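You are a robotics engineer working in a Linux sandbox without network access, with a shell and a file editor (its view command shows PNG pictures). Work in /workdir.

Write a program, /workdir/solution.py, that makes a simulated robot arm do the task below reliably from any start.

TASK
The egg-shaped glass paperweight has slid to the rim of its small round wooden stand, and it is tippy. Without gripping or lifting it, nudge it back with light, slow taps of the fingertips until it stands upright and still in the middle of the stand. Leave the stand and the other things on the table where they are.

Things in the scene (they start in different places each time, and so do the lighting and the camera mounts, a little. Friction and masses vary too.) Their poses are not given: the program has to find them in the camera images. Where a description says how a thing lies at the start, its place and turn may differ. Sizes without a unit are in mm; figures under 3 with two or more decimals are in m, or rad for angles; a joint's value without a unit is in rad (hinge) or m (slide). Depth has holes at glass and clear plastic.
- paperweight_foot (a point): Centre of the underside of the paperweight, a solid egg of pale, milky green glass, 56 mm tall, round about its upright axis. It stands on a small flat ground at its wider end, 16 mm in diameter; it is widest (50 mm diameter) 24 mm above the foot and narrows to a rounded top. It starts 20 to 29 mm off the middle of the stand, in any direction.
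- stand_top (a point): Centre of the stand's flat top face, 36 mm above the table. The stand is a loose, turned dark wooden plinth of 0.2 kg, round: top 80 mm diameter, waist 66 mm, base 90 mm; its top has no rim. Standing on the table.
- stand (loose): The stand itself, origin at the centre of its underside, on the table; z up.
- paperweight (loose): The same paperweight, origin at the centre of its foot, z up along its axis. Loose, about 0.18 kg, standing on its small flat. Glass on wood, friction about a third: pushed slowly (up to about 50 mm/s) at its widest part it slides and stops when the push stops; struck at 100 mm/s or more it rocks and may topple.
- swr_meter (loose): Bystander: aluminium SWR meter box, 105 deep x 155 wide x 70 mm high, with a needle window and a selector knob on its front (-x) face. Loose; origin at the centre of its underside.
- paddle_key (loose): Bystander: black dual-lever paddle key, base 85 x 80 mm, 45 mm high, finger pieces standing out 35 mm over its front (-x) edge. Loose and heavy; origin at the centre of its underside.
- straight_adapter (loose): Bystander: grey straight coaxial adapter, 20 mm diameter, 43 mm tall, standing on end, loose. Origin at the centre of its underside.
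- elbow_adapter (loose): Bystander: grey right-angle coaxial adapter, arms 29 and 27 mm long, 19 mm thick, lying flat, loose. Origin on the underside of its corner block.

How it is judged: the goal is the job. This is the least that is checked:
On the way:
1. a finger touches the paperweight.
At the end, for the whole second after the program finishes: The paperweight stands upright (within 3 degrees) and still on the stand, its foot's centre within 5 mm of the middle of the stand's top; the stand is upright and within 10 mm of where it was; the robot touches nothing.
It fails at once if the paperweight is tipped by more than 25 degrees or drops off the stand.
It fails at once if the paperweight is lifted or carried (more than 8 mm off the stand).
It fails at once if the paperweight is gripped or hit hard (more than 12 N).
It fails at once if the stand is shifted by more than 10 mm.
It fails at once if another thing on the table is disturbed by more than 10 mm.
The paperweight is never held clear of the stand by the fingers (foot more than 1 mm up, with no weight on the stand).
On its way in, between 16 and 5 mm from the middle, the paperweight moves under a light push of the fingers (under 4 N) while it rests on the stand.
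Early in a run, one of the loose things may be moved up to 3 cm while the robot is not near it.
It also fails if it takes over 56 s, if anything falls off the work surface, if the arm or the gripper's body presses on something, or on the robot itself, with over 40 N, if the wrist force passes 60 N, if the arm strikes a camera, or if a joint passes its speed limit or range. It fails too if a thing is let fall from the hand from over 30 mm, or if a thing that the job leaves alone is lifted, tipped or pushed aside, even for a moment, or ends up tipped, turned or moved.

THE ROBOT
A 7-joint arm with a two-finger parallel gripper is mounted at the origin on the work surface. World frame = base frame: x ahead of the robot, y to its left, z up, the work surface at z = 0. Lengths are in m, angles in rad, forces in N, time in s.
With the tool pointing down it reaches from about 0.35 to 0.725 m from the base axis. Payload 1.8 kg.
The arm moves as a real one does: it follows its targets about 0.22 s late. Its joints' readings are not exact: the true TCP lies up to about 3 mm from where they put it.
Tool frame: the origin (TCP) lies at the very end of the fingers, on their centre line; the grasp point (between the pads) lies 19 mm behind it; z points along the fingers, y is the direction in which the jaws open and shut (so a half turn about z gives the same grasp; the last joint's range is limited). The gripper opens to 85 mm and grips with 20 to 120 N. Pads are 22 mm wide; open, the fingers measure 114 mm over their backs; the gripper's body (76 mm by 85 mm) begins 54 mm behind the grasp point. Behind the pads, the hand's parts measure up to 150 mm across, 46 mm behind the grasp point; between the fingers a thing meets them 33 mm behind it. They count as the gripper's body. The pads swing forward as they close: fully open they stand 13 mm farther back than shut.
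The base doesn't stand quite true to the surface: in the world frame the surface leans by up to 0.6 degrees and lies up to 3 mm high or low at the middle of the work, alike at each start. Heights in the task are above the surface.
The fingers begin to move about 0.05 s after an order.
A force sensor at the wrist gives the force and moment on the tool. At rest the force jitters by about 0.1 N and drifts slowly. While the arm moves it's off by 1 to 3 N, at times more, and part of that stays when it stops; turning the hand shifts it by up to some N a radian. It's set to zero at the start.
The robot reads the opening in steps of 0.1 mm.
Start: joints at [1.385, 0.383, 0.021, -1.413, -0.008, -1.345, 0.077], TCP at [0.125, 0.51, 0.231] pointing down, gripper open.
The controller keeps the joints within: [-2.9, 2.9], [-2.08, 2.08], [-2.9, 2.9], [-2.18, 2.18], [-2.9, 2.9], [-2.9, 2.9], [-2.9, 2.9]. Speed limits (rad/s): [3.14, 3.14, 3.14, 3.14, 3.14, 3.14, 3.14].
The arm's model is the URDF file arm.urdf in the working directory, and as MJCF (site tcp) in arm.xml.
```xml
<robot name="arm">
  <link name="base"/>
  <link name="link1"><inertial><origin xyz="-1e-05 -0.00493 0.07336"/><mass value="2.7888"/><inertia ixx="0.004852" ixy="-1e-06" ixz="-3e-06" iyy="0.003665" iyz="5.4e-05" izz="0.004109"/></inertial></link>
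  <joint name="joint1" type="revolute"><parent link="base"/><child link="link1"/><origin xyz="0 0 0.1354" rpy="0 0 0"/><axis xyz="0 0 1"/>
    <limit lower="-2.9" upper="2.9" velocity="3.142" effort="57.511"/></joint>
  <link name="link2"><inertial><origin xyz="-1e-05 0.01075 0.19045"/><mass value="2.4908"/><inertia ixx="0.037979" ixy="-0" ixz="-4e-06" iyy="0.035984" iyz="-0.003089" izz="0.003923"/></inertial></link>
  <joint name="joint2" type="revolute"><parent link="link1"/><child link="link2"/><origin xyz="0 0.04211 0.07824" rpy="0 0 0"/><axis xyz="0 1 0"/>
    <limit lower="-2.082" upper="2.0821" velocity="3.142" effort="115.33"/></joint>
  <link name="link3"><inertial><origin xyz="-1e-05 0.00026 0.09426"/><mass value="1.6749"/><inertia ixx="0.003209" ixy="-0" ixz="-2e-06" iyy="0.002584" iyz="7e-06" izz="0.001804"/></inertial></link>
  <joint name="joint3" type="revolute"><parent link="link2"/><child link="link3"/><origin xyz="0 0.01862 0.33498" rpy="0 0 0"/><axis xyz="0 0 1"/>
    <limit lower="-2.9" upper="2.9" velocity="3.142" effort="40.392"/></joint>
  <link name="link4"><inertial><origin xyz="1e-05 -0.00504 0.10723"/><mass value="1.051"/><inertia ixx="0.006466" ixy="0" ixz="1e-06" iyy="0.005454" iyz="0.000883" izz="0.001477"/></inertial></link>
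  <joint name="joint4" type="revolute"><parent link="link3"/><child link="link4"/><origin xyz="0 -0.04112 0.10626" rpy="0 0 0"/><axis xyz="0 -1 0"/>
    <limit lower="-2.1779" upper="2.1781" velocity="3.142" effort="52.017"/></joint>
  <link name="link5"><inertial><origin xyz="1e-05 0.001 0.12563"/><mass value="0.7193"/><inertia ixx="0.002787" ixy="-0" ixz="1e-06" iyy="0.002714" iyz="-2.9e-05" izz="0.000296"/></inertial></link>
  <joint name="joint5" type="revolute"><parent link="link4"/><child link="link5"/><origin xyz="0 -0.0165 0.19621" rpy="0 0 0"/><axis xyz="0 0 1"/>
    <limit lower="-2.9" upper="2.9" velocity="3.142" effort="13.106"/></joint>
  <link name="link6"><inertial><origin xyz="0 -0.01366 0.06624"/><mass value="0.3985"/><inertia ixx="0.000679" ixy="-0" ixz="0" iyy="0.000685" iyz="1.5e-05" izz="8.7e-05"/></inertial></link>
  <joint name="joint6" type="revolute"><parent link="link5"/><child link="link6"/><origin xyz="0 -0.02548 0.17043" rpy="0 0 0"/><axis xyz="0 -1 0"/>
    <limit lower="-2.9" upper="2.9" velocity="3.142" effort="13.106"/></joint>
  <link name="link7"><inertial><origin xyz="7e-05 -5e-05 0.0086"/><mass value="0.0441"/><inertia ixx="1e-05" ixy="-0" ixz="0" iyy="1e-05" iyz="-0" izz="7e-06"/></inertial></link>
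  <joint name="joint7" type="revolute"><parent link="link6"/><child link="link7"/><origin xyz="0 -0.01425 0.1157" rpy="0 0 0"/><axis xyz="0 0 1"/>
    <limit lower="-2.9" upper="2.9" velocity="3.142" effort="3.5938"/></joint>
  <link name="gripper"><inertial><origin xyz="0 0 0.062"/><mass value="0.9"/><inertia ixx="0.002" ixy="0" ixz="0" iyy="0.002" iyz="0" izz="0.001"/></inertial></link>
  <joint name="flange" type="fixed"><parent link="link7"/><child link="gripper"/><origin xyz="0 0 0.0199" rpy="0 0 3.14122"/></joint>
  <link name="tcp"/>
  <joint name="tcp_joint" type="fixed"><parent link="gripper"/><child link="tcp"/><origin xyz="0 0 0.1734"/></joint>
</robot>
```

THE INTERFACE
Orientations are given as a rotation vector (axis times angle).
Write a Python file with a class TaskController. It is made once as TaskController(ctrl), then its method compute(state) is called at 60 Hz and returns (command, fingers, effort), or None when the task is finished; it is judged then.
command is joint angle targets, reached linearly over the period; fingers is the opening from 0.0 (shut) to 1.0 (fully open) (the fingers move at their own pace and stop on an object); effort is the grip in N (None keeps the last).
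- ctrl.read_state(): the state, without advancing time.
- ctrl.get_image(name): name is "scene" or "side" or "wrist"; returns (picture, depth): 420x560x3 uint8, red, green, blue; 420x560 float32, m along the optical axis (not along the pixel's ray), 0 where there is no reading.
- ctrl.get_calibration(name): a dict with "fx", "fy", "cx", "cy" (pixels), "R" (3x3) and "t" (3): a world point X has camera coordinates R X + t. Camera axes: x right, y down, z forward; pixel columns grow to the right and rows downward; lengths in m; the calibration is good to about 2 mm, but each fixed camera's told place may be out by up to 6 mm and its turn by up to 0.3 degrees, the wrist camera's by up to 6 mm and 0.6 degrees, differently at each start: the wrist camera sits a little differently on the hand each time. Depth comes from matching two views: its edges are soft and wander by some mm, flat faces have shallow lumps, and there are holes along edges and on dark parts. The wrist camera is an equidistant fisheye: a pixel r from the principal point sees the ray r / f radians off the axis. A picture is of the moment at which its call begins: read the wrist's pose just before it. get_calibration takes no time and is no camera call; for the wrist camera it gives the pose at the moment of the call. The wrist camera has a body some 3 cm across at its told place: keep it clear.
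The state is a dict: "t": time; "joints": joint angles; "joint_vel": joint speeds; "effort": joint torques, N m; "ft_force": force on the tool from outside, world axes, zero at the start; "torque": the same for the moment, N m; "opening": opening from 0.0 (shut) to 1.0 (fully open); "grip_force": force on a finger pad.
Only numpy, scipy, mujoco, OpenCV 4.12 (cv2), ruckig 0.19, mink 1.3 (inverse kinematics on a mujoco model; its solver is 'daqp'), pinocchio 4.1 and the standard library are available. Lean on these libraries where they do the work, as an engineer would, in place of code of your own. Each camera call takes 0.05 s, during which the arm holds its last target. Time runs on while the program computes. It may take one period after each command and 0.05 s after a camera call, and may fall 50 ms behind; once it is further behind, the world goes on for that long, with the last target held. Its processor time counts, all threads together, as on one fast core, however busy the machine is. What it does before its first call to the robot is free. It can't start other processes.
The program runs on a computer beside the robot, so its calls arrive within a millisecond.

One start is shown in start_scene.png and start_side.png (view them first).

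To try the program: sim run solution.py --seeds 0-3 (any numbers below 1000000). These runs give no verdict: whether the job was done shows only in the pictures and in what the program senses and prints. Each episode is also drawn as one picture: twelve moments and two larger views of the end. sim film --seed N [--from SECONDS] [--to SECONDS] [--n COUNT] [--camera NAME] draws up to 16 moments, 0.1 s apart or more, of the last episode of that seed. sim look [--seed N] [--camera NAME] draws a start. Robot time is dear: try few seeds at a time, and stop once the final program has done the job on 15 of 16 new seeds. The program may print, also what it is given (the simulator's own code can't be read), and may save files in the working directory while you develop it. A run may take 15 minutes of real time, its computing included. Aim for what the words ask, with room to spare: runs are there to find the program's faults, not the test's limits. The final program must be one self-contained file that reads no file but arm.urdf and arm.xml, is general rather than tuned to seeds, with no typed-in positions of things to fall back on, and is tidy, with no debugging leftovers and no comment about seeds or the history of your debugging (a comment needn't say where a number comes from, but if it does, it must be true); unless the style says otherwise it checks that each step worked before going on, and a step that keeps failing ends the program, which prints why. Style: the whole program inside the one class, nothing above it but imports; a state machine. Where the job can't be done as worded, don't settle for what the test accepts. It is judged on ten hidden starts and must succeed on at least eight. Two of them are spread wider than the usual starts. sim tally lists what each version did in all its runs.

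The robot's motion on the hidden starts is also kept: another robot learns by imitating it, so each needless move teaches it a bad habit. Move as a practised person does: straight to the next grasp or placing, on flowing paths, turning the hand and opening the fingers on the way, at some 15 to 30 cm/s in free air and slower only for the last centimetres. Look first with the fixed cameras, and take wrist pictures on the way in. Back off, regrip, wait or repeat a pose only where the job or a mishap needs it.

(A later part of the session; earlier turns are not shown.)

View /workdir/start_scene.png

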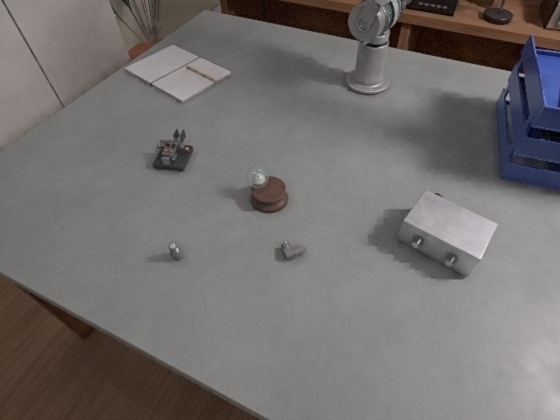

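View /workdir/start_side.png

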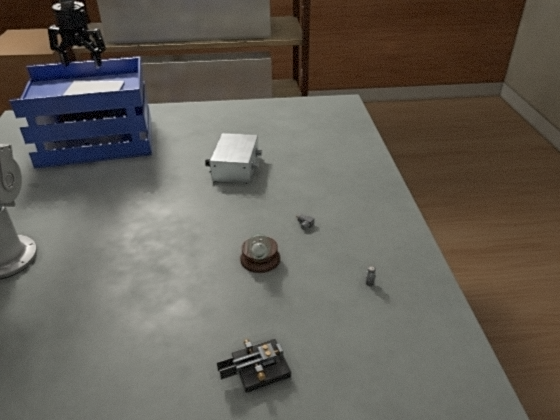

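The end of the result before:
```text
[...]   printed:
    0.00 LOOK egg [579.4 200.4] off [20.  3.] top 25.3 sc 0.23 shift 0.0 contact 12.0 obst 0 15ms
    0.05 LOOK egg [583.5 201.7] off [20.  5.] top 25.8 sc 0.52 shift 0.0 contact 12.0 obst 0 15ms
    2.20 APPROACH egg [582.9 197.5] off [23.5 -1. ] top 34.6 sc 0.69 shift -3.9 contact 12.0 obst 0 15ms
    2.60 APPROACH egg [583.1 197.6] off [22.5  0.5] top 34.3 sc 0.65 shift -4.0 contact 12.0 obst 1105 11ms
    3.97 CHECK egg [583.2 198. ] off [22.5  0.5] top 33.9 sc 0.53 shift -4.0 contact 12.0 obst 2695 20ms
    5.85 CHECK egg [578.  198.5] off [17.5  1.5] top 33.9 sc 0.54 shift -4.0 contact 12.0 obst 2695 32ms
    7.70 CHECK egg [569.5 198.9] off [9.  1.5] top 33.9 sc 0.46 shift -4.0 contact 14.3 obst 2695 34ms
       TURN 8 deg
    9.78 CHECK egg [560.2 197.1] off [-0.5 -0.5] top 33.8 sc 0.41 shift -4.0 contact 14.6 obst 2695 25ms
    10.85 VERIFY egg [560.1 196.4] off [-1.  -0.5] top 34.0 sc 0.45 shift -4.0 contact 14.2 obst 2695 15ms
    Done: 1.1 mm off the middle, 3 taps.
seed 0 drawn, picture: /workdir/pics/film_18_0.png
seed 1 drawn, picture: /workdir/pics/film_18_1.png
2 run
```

```bash
cd /workdir; sim film --seed 0 --from 4.5 --to 11 --n 12 --camera side; cat > tr.py <<'E'
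import pickle,glob,sys,numpy as np,cv2
fs=sorted(glob.glob('data/r_*'))[-int(sys.argv[1]):];out=[]
for f in fs:
    pics,tr,seen=pickle.load(open(f,'rb'))
    t=np.array([x[0]['t'] for x in tr]);H=np.array([x[3] for x in tr]);C=np.array([x[2] for x in tr]);F=np.array([x[0]['ft_force'] for x in tr])
    im=np.full((400,1500,3),255,np.uint8)
    def pl(t,y,c): cv2.polylines(im,[np.c_[t*110,380-y].astype(np.int32)],False,c,1,16)
    v=np.linalg.norm(np.diff(H[:,:3],axis=0),axis=1)/np.maximum(np.diff(t),1/60)
    pl(t[1:],v*1000,(0,0,0));pl(t[1:],np.minimum(v*10000,370),(200,200,200));pl(t,H[:,2]*1000,(255,0,0));pl(t,np.linalg.norm(F,axis=1)*30,(0,0,255));pl(t,np.linalg.norm(H[:,:2]-H[-1,:2],axis=1)*8000,(0,150,0))
    for i in range(1,len(tr)):
        if tr[i][1]!=tr[i-1][1]: cv2.putText(im,tr[i][1][0],(int(t[i]*110),395),0,.4,(0,0,0))
    out.append(im)
cv2.imwrite('o.png',np.vstack(out))
E
python3 tr.py 2
```

View /workdir/o.png

View /workdir/pics/film_18_0.png

```text
picture: /workdir/pics/part_0_0.png
```

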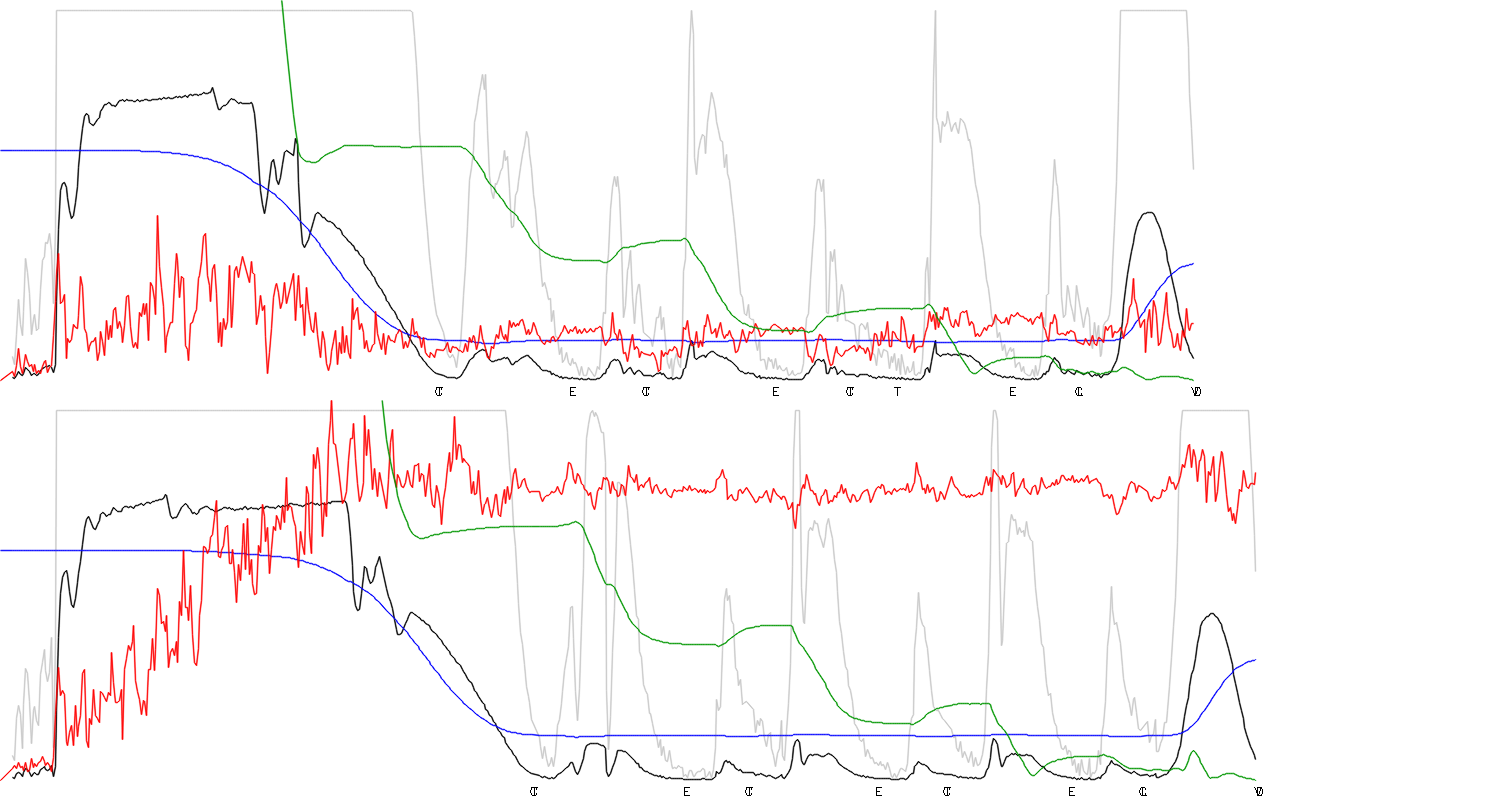

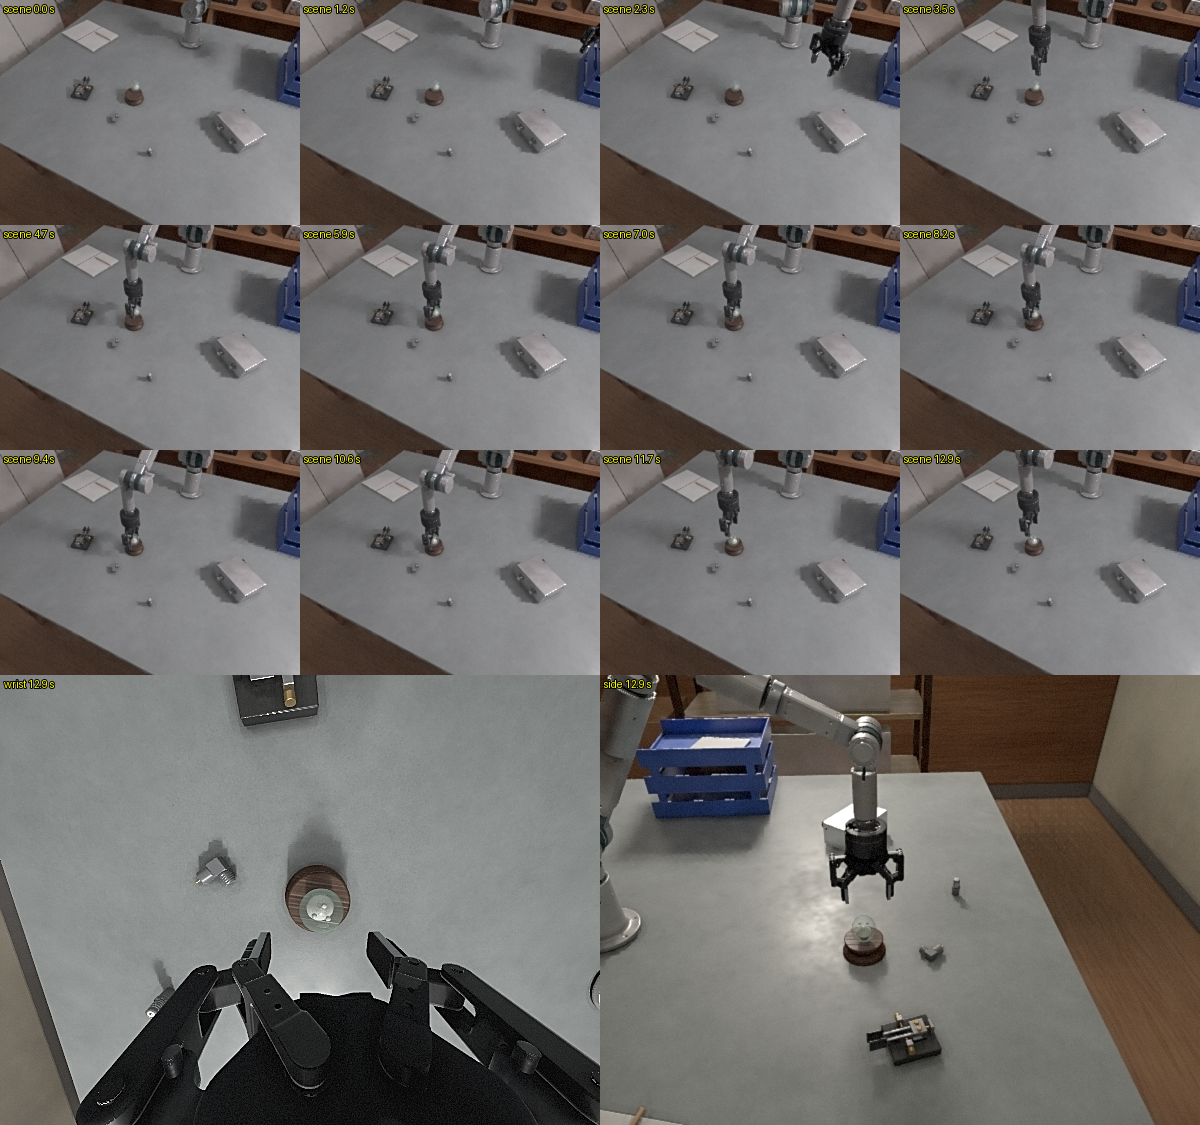

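```bash
cd /workdir; python3 - <<'E'
import pickle,glob,numpy as np
pics,tr,seen=pickle.load(open(sorted(glob.glob('data/r_*'))[-1],'rb'))
for x in tr[:50:2]: print(round(x[0]['t'],3),x[1],(np.linalg.norm(x[2][:3]-tr[0][2][:3])*1e3).round(1),(np.linalg.norm(x[3][:3]-tr[0][3][:3])*1e3).round(1))
print(tr[-1][0]['opening']*85, tr[-1][0]['joints'])
s=open('solution.py').read()
def R(a,b):
    global s
    assert s.count(a)==1,a
    s=s.replace(a,b)
R('''        self.seen = SimpleNamespace(**{
            key: np.mean([getattr(s, key) for s in sightings], axis=0)
            for key in ("egg", "stand", "top")})
        swing = self._azimuth(self.seen.egg) - self._azimuth(self.command)
        return self._begin_approach(self.command[3] + swing, sighted=False)
''','''        best = max(sightings, key=lambda s: s.score)
        agreeing = [s for s in sightings if np.linalg.norm(s.egg - best.egg) < 0.025]
        self.seen = SimpleNamespace(**{
            key: np.mean([getattr(s, key) for s in agreeing], axis=0)
            for key in ("egg", "stand", "top")})
        # Either finger can push: keep both the hand's turn and the wrist's twist small.
        swing = self._azimuth(self.seen.egg) - self._azimuth(self.command)
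        return self._begin_approach(self.command[3] + 0.6 * swing, sighted=False)
''')
R('''self.plan.current_position)[1:3]
        lined_up = self.sighted and np.linalg.norm(shift_left) < 0.004
''','''self.plan.current_position)[1:]
        lined_up = self.sighted and np.linalg.norm(shift_left * [1, 1, 0, self.YAW_LEVER / 2]) < 0.004
''')
R('''        self.force = np.array(state["ft_force"])
''','''        self.force = self.force + 0.35 * (state["ft_force"] - self.force)
''')
R('''        state = ctrl.read_state()
''','''        state = ctrl.read_state()
        self.force = np.zeros(3)
''')
R("self._arrived(0.0004)","self._arrived(0.0007)")
open('solution.py','w').write(s)
E
cat > tilt.py <<'E'

_B2 = TaskController
class TaskController(_B2):
    def _tap(s):
        if s._arrived(.0007): s._find(s._picture('wrist'))
        return super()._tap()
E
cat solution.py devtail.py tilt.py > dev.py; sim run dev.py --seeds 4-9
```

```text
0.0 APPROACH 0.0 0.0
0.133 APPROACH 0.1 0.3
0.167 APPROACH 0.5 0.0
0.2 APPROACH 1.3 0.1
0.233 APPROACH 2.7 0.3
0.267 APPROACH 4.9 0.6
0.3 APPROACH 7.9 0.5
0.333 APPROACH 11.6 0.4
0.367 APPROACH 16.0 0.3
0.4 APPROACH 21.3 0.5
0.433 APPROACH 27.2 0.8
0.467 APPROACH 34.0 1.2
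0.5 APPROACH 41.4 1.4
0.533 APPROACH 49.5 4.9
0.567 APPROACH 58.1 11.4
0.6 APPROACH 67.0 18.3
0.633 APPROACH 76.1 24.9
0.667 APPROACH 85.1 30.7
0.7 APPROACH 94.1 37.0
0.733 APPROACH 103.1 44.1
0.767 APPROACH 112.1 52.2
0.8 APPROACH 121.1 60.9
0.833 APPROACH 130.0 69.5
0.867 APPROACH 139.0 77.8
0.9 APPROACH 147.9 86.4
73.95597189695549 [-0.11193016  0.56715131  0.0191668  -1.44367947 -0.01198562 -1.13009643
  1.38656346]
seed 4: ran (13.58 s)
  peaks (forces smoothed over 0.04 s; joint_speed as a share of its limit): {'wrist_N': 2.07, 'joint_speed': 0.16}
  printed:
    0.00 LOOK egg [682.6 -24. ] off [ -2. -26.] top 36.4 sc 0.67 shift 0.0 contact 12.0 obst 0 11ms
    0.05 LOOK egg [683.7 -20.3] off [  0. -19.] top 29.1 sc 0.22 shift 0.0 contact 12.0 obst 0 11ms
    3.10 APPROACH egg [687.9 -24.4] off [ -0.5 -25.5] top 30.0 sc 0.74 shift -0.1 contact 12.0 obst 0 15ms
    3.48 APPROACH egg [687.6 -25.2] off [ -1. -25.] top 30.3 sc 0.69 shift -0.1 contact 12.0 obst 0 20ms
    4.87 CHECK egg [688.1 -25.7] off [ -1.  -24.5] top 30.0 sc 0.52 shift -0.1 contact 12.0 obst 0 43ms
    6.53 TAP egg [688.5 -19.1] off [ -0.5 -18. ] top 30.0 sc 0.55 shift -0.1 contact 12.0 obst 0 31ms
    7.37 CHECK egg [688.6 -19. ] off [ -0.5 -18. ] top 30.1 sc 0.54 shift -0.1 contact 12.0 obst 0 21ms
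    8.33 TAP egg [688.9 -10.2] off [-0.5 -9.5] top 29.9 sc 0.49 shift -0.1 contact 13.5 obst 0 28ms
    9.17 CHECK egg [689.   -9.9] off [ 0.  -9.5] top 30.0 sc 0.48 shift -0.1 contact 13.5 obst 0 37ms
    10.28 TAP egg [ 6.895e+02 -6.000e-01] off [0. 0.] top 30.0 sc 0.41 shift -0.1 contact 13.3 obst 0 35ms
    11.07 CHECK egg [689.4  -0.9] off [ 0.  -0.5] top 29.9 sc 0.41 shift -0.1 contact 13.3 obst 0 34ms
    12.13 VERIFY egg [688.8  -0.8] off [0. 0.] top 30.1 sc 0.44 shift -0.1 contact 13.8 obst 0 20ms
    Done: 0.0 mm off the middle, 3 taps.
seed 5: ran (10.12 s)
  peaks (forces smoothed over 0.04 s; joint_speed as a share of its limit): {'wrist_N': 1.66, 'joint_speed': 0.34}
  printed:
    0.00 LOOK egg [509.9 125.8] off [-19. -14.] top 33.0 sc 0.69 shift 0.0 contact 12.0 obst 0 15ms
    0.05 LOOK egg [507.9 120.2] off [-17. -12.] top 40.2 sc 0.42 shift 0.0 contact 12.0 obst 0 12ms
    2.18 APPROACH egg [508.7 130.2] off [-15. -15.] top 29.1 sc 0.64 shift 1.8 contact 12.0 obst 0 15ms
    2.58 APPROACH egg [509.4 130.5] off [-15.5 -14. ] top 29.1 sc 0.60 shift 1.7 contact 12.0 obst 0 20ms
    3.97 CHECK egg [509.3 130.8] off [-15. -14.] top 29.6 sc 0.45 shift 1.7 contact 12.0 obst 0 36ms
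    5.17 TAP egg [516.8 137.3] off [-7.5 -7.5] top 29.5 sc 0.46 shift 1.7 contact 12.0 obst 0 39ms
    5.87 CHECK egg [516.9 137.7] off [-7.5 -7.5] top 29.5 sc 0.45 shift 1.7 contact 12.0 obst 0 41ms
    6.90 TAP egg [524.9 143.9] off [ 0.5 -1. ] top 29.5 sc 0.38 shift 1.7 contact 12.0 obst 0 32ms
    7.60 CHECK egg [525.1 144.5] off [ 1.  -0.5] top 29.6 sc 0.38 shift 1.7 contact 12.0 obst 0 37ms
    8.67 VERIFY egg [525.5 143.9] off [ 1. -1.] top 29.2 sc 0.45 shift 1.7 contact 12.0 obst 0 20ms
    Done: 1.4 mm off the middle, 2 taps.
seed 6: ran (12.4 s)
  peaks (forces smoothed over 0.04 s; joint_speed as a share of its limit): {'wrist_N': 1.71, 'joint_speed': 0.17}
  printed:
    0.00 LOOK egg [537.9  53.1] off [-10. -26.] top 35.0 sc 0.65 shift 0.0 contact 12.0 obst 0 19ms
    0.05 LOOK egg [537.2  53.8] off [ -9. -23.] top 34.5 sc 0.19 shift 0.0 contact 12.0 obst 0 4ms
    2.48 APPROACH egg [534.4  51.9] off [-10.5 -27.5] top 36.3 sc 0.78 shift 1.4 contact 12.0 obst 0 15ms
    2.88 APPROACH egg [534.6  52.4] off [-10.5 -26.5] top 36.9 sc 0.72 shift 1.8 contact 12.0 obst 0 15ms
    4.27 CHECK egg [535.1  51.9] off [-10.5 -26. ] top 37.4 sc 0.58 shift 1.8 contact 12.0 obst 0 32ms
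    5.52 TAP egg [537.4  59.1] off [ -8.5 -19. ] top 37.3 sc 0.59 shift 1.8 contact 12.0 obst 0 27ms
    6.25 CHECK egg [537.5  58.7] off [ -8. -19.] top 37.3 sc 0.58 shift 1.8 contact 12.0 obst 0 31ms
    7.27 TAP egg [541.1  68.6] off [-5.  -9.5] top 37.2 sc 0.51 shift 1.8 contact 14.1 obst 0 32ms
    8.03 CHECK egg [541.3  68.6] off [-4.5 -9.5] top 37.2 sc 0.51 shift 1.8 contact 14.1 obst 0 30ms
    9.07 TAP egg [546.  78.] off [0. 0.] top 37.2 sc 0.42 shift 1.8 contact 13.8 obst 0 27ms
    9.88 CHECK egg [546.1  78.1] off [0. 0.] top 37.1 sc 0.41 shift 1.8 contact 13.8 obst 0 24ms
    10.95 VERIFY egg [545.6  78.5] off [0. 0.] top 37.0 sc 0.44 shift 1.8 contact 13.7 obst 0 20ms
    Done: 0.0 mm off the middle, 3 taps.
seed 7: ran (12.83 s)
  peaks (forces smoothed over 0.04 s; joint_speed as a share of its limit): {'wrist_N': 1.71, 'joint_speed': 0.18}
  printed:
    0.00 LOOK egg [469.2  78.7] off [-3. 20.] top 33.6 sc 0.51 shift 0.0 contact 12.0 obst 0 12ms
    0.05 LOOK egg [469.1  73.6] off [ 0. 24.] top 35.6 sc 0.63 shift 0.0 contact 12.0 obst 0 12ms
    2.27 APPROACH egg [473.3  74.7] off [-0.5 22. ] top 33.2 sc 0.44 shift -1.7 contact 12.0 obst 0 15ms
    2.67 APPROACH egg [472.9  75.1] off [-1.5 22.5] top 33.5 sc 0.53 shift -1.6 contact 12.0 obst 0 15ms
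    4.05 CHECK egg [473.7  75.9] off [-1.5 23. ] top 34.0 sc 0.49 shift -1.6 contact 12.0 obst 0 33ms
    5.37 TAP egg [474.4  68.7] off [-1. 16.] top 33.9 sc 0.50 shift -1.6 contact 12.0 obst 0 31ms
    6.27 CHECK egg [474.2  68.4] off [-1.  15.5] top 33.8 sc 0.49 shift -1.6 contact 12.0 obst 0 32ms
    7.20 TAP egg [474.5  61.1] off [-0.5  8.5] top 33.9 sc 0.44 shift -1.6 contact 12.2 obst 0 27ms
    8.15 CHECK egg [474.5  61. ] off [-0.5  8.5] top 33.8 sc 0.44 shift -1.6 contact 12.2 obst 0 28ms
    9.35 TAP egg [475.   52.7] off [0. 0.] top 33.8 sc 0.39 shift -1.6 contact 12.5 obst 0 27ms
    10.32 CHECK egg [475.1  52.6] off [0. 0.] top 33.8 sc 0.39 shift -1.6 contact 12.5 obst 0 28ms
    11.38 VERIFY egg [474.4  52.4] off [0.5 0. ] top 33.5 sc 0.44 shift -1.6 contact 12.7 obst 0 19ms
    Done: 0.5 mm off the middle, 3 taps.
seed 8: ran (12.33 s)
  peaks (forces smoothed over 0.04 s; joint_speed as a share of its limit): {'wrist_N': 1.69, 'joint_speed': 0.24}
  printed:
    0.00 LOOK egg [488.7 141.8] off [-16. -23.] top 25.4 sc 0.70 shift 0.0 contact 12.0 obst 0 23ms
    0.05 LOOK egg [487.9 141.6] off [-16. -17.] top 26.7 sc 0.26 shift 0.0 contact 12.0 obst 0 15ms
    2.15 APPROACH egg [486.1 142. ] off [-15. -24.] top 33.8 sc 0.73 shift -2.3 contact 12.0 obst 0 14ms
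    2.53 APPROACH egg [486.9 143.1] off [-14.5 -23. ] top 33.6 sc 0.67 shift -2.1 contact 12.0 obst 404 9ms
    3.93 CHECK egg [487.8 143.6] off [-15.  -22.5] top 33.8 sc 0.55 shift -2.1 contact 12.0 obst 786 31ms
    5.15 TAP egg [491.4 150. ] off [-11. -16.] top 33.8 sc 0.57 shift -2.1 contact 12.0 obst 786 35ms
    5.83 CHECK egg [491.5 150.2] off [-11. -16.] top 33.8 sc 0.56 shift -2.1 contact 12.0 obst 786 32ms
    6.87 TAP egg [495.8 158.6] off [-7.  -7.5] top 33.8 sc 0.51 shift -2.1 contact 13.4 obst 786 31ms
    7.63 CHECK egg [496. 159.] off [-7.  -7.5] top 33.8 sc 0.50 shift -2.1 contact 13.4 obst 786 23ms
       TURN -11 deg
    9.05 TAP egg [502.9 165.9] off [ 0.  -0.5] top 33.8 sc 0.42 shift -2.1 contact 13.3 obst 786 25ms
    9.80 CHECK egg [503.5 166.4] off [1. 0.] top 33.9 sc 0.41 shift -2.1 contact 13.3 obst 786 19ms
    10.88 VERIFY egg [502.8 166.3] off [0.5 0. ] top 33.7 sc 0.45 shift -2.1 contact 13.1 obst 786 15ms
    Done: 0.5 mm off the middle, 3 taps.
seed 9: ran (12.9 s)
  peaks (forces smoothed over 0.04 s; joint_speed as a share of its limit): {'wrist_N': 1.74, 'joint_speed': 0.18}
  printed:
    0.00 LOOK egg [ 516.3 -161.4] off [ 20. -17.] top 30.2 sc 0.60 shift 0.0 contact 12.0 obst 0 15ms
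    0.05 LOOK egg [ 517.6 -158.5] off [ 18. -14.] top 30.2 sc 0.39 shift 0.0 contact 12.0 obst 0 11ms
    3.20 APPROACH egg [ 523.7 -163.1] off [ 20.5 -17.5] top 36.6 sc 0.73 shift 2.0 contact 12.0 obst 0 14ms
    3.58 APPROACH egg [ 523.6 -163.8] off [ 20.  -16.5] top 36.9 sc 0.68 shift 2.0 contact 12.0 obst 0 11ms
    5.02 CHECK egg [ 523.4 -164.4] off [ 20.5 -15.5] top 36.4 sc 0.54 shift 2.0 contact 12.0 obst 0 22ms
    6.15 TAP egg [ 517.8 -160.8] off [ 15. -12.] top 36.4 sc 0.57 shift 2.0 contact 12.0 obst 0 18ms
    6.85 CHECK egg [ 518.6 -161.1] off [ 15.5 -12.5] top 36.4 sc 0.57 shift 2.0 contact 12.0 obst 0 25ms
    7.92 TAP egg [ 510.  -154.6] off [ 7.5 -6. ] top 36.3 sc 0.50 shift 2.0 contact 14.7 obst 0 30ms
    8.63 CHECK egg [ 510.9 -155.1] off [ 8.  -6.5] top 36.4 sc 0.51 shift 2.0 contact 14.7 obst 0 28ms
    9.65 TAP egg [ 502.5 -147.6] off [0.  0.5] top 36.4 sc 0.41 shift 2.0 contact 14.9 obst 0 19ms
    10.38 CHECK egg [ 503.1 -147.9] off [0.5 0. ] top 36.5 sc 0.42 shift 2.0 contact 14.9 obst 0 39ms
    11.45 VERIFY egg [ 503.2 -148.1] off [0.  0.5] top 36.9 sc 0.44 shift 2.0 contact 14.6 obst 0 19ms
    Done: 0.5 mm off the middle, 3 taps.
seed 4 drawn, picture: /workdir/pics/film_24_4.png
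seed 5 drawn, picture: /workdir/pics/film_24_5.png
seed 6 drawn, picture: /workdir/pics/film_24_6.png
seed 7 drawn, picture: /workdir/pics/film_24_7.png
seed 8 drawn, picture: /workdir/pics/film_24_8.png
seed 9 drawn, picture: /workdir/pics/film_24_9.png
6 run
```

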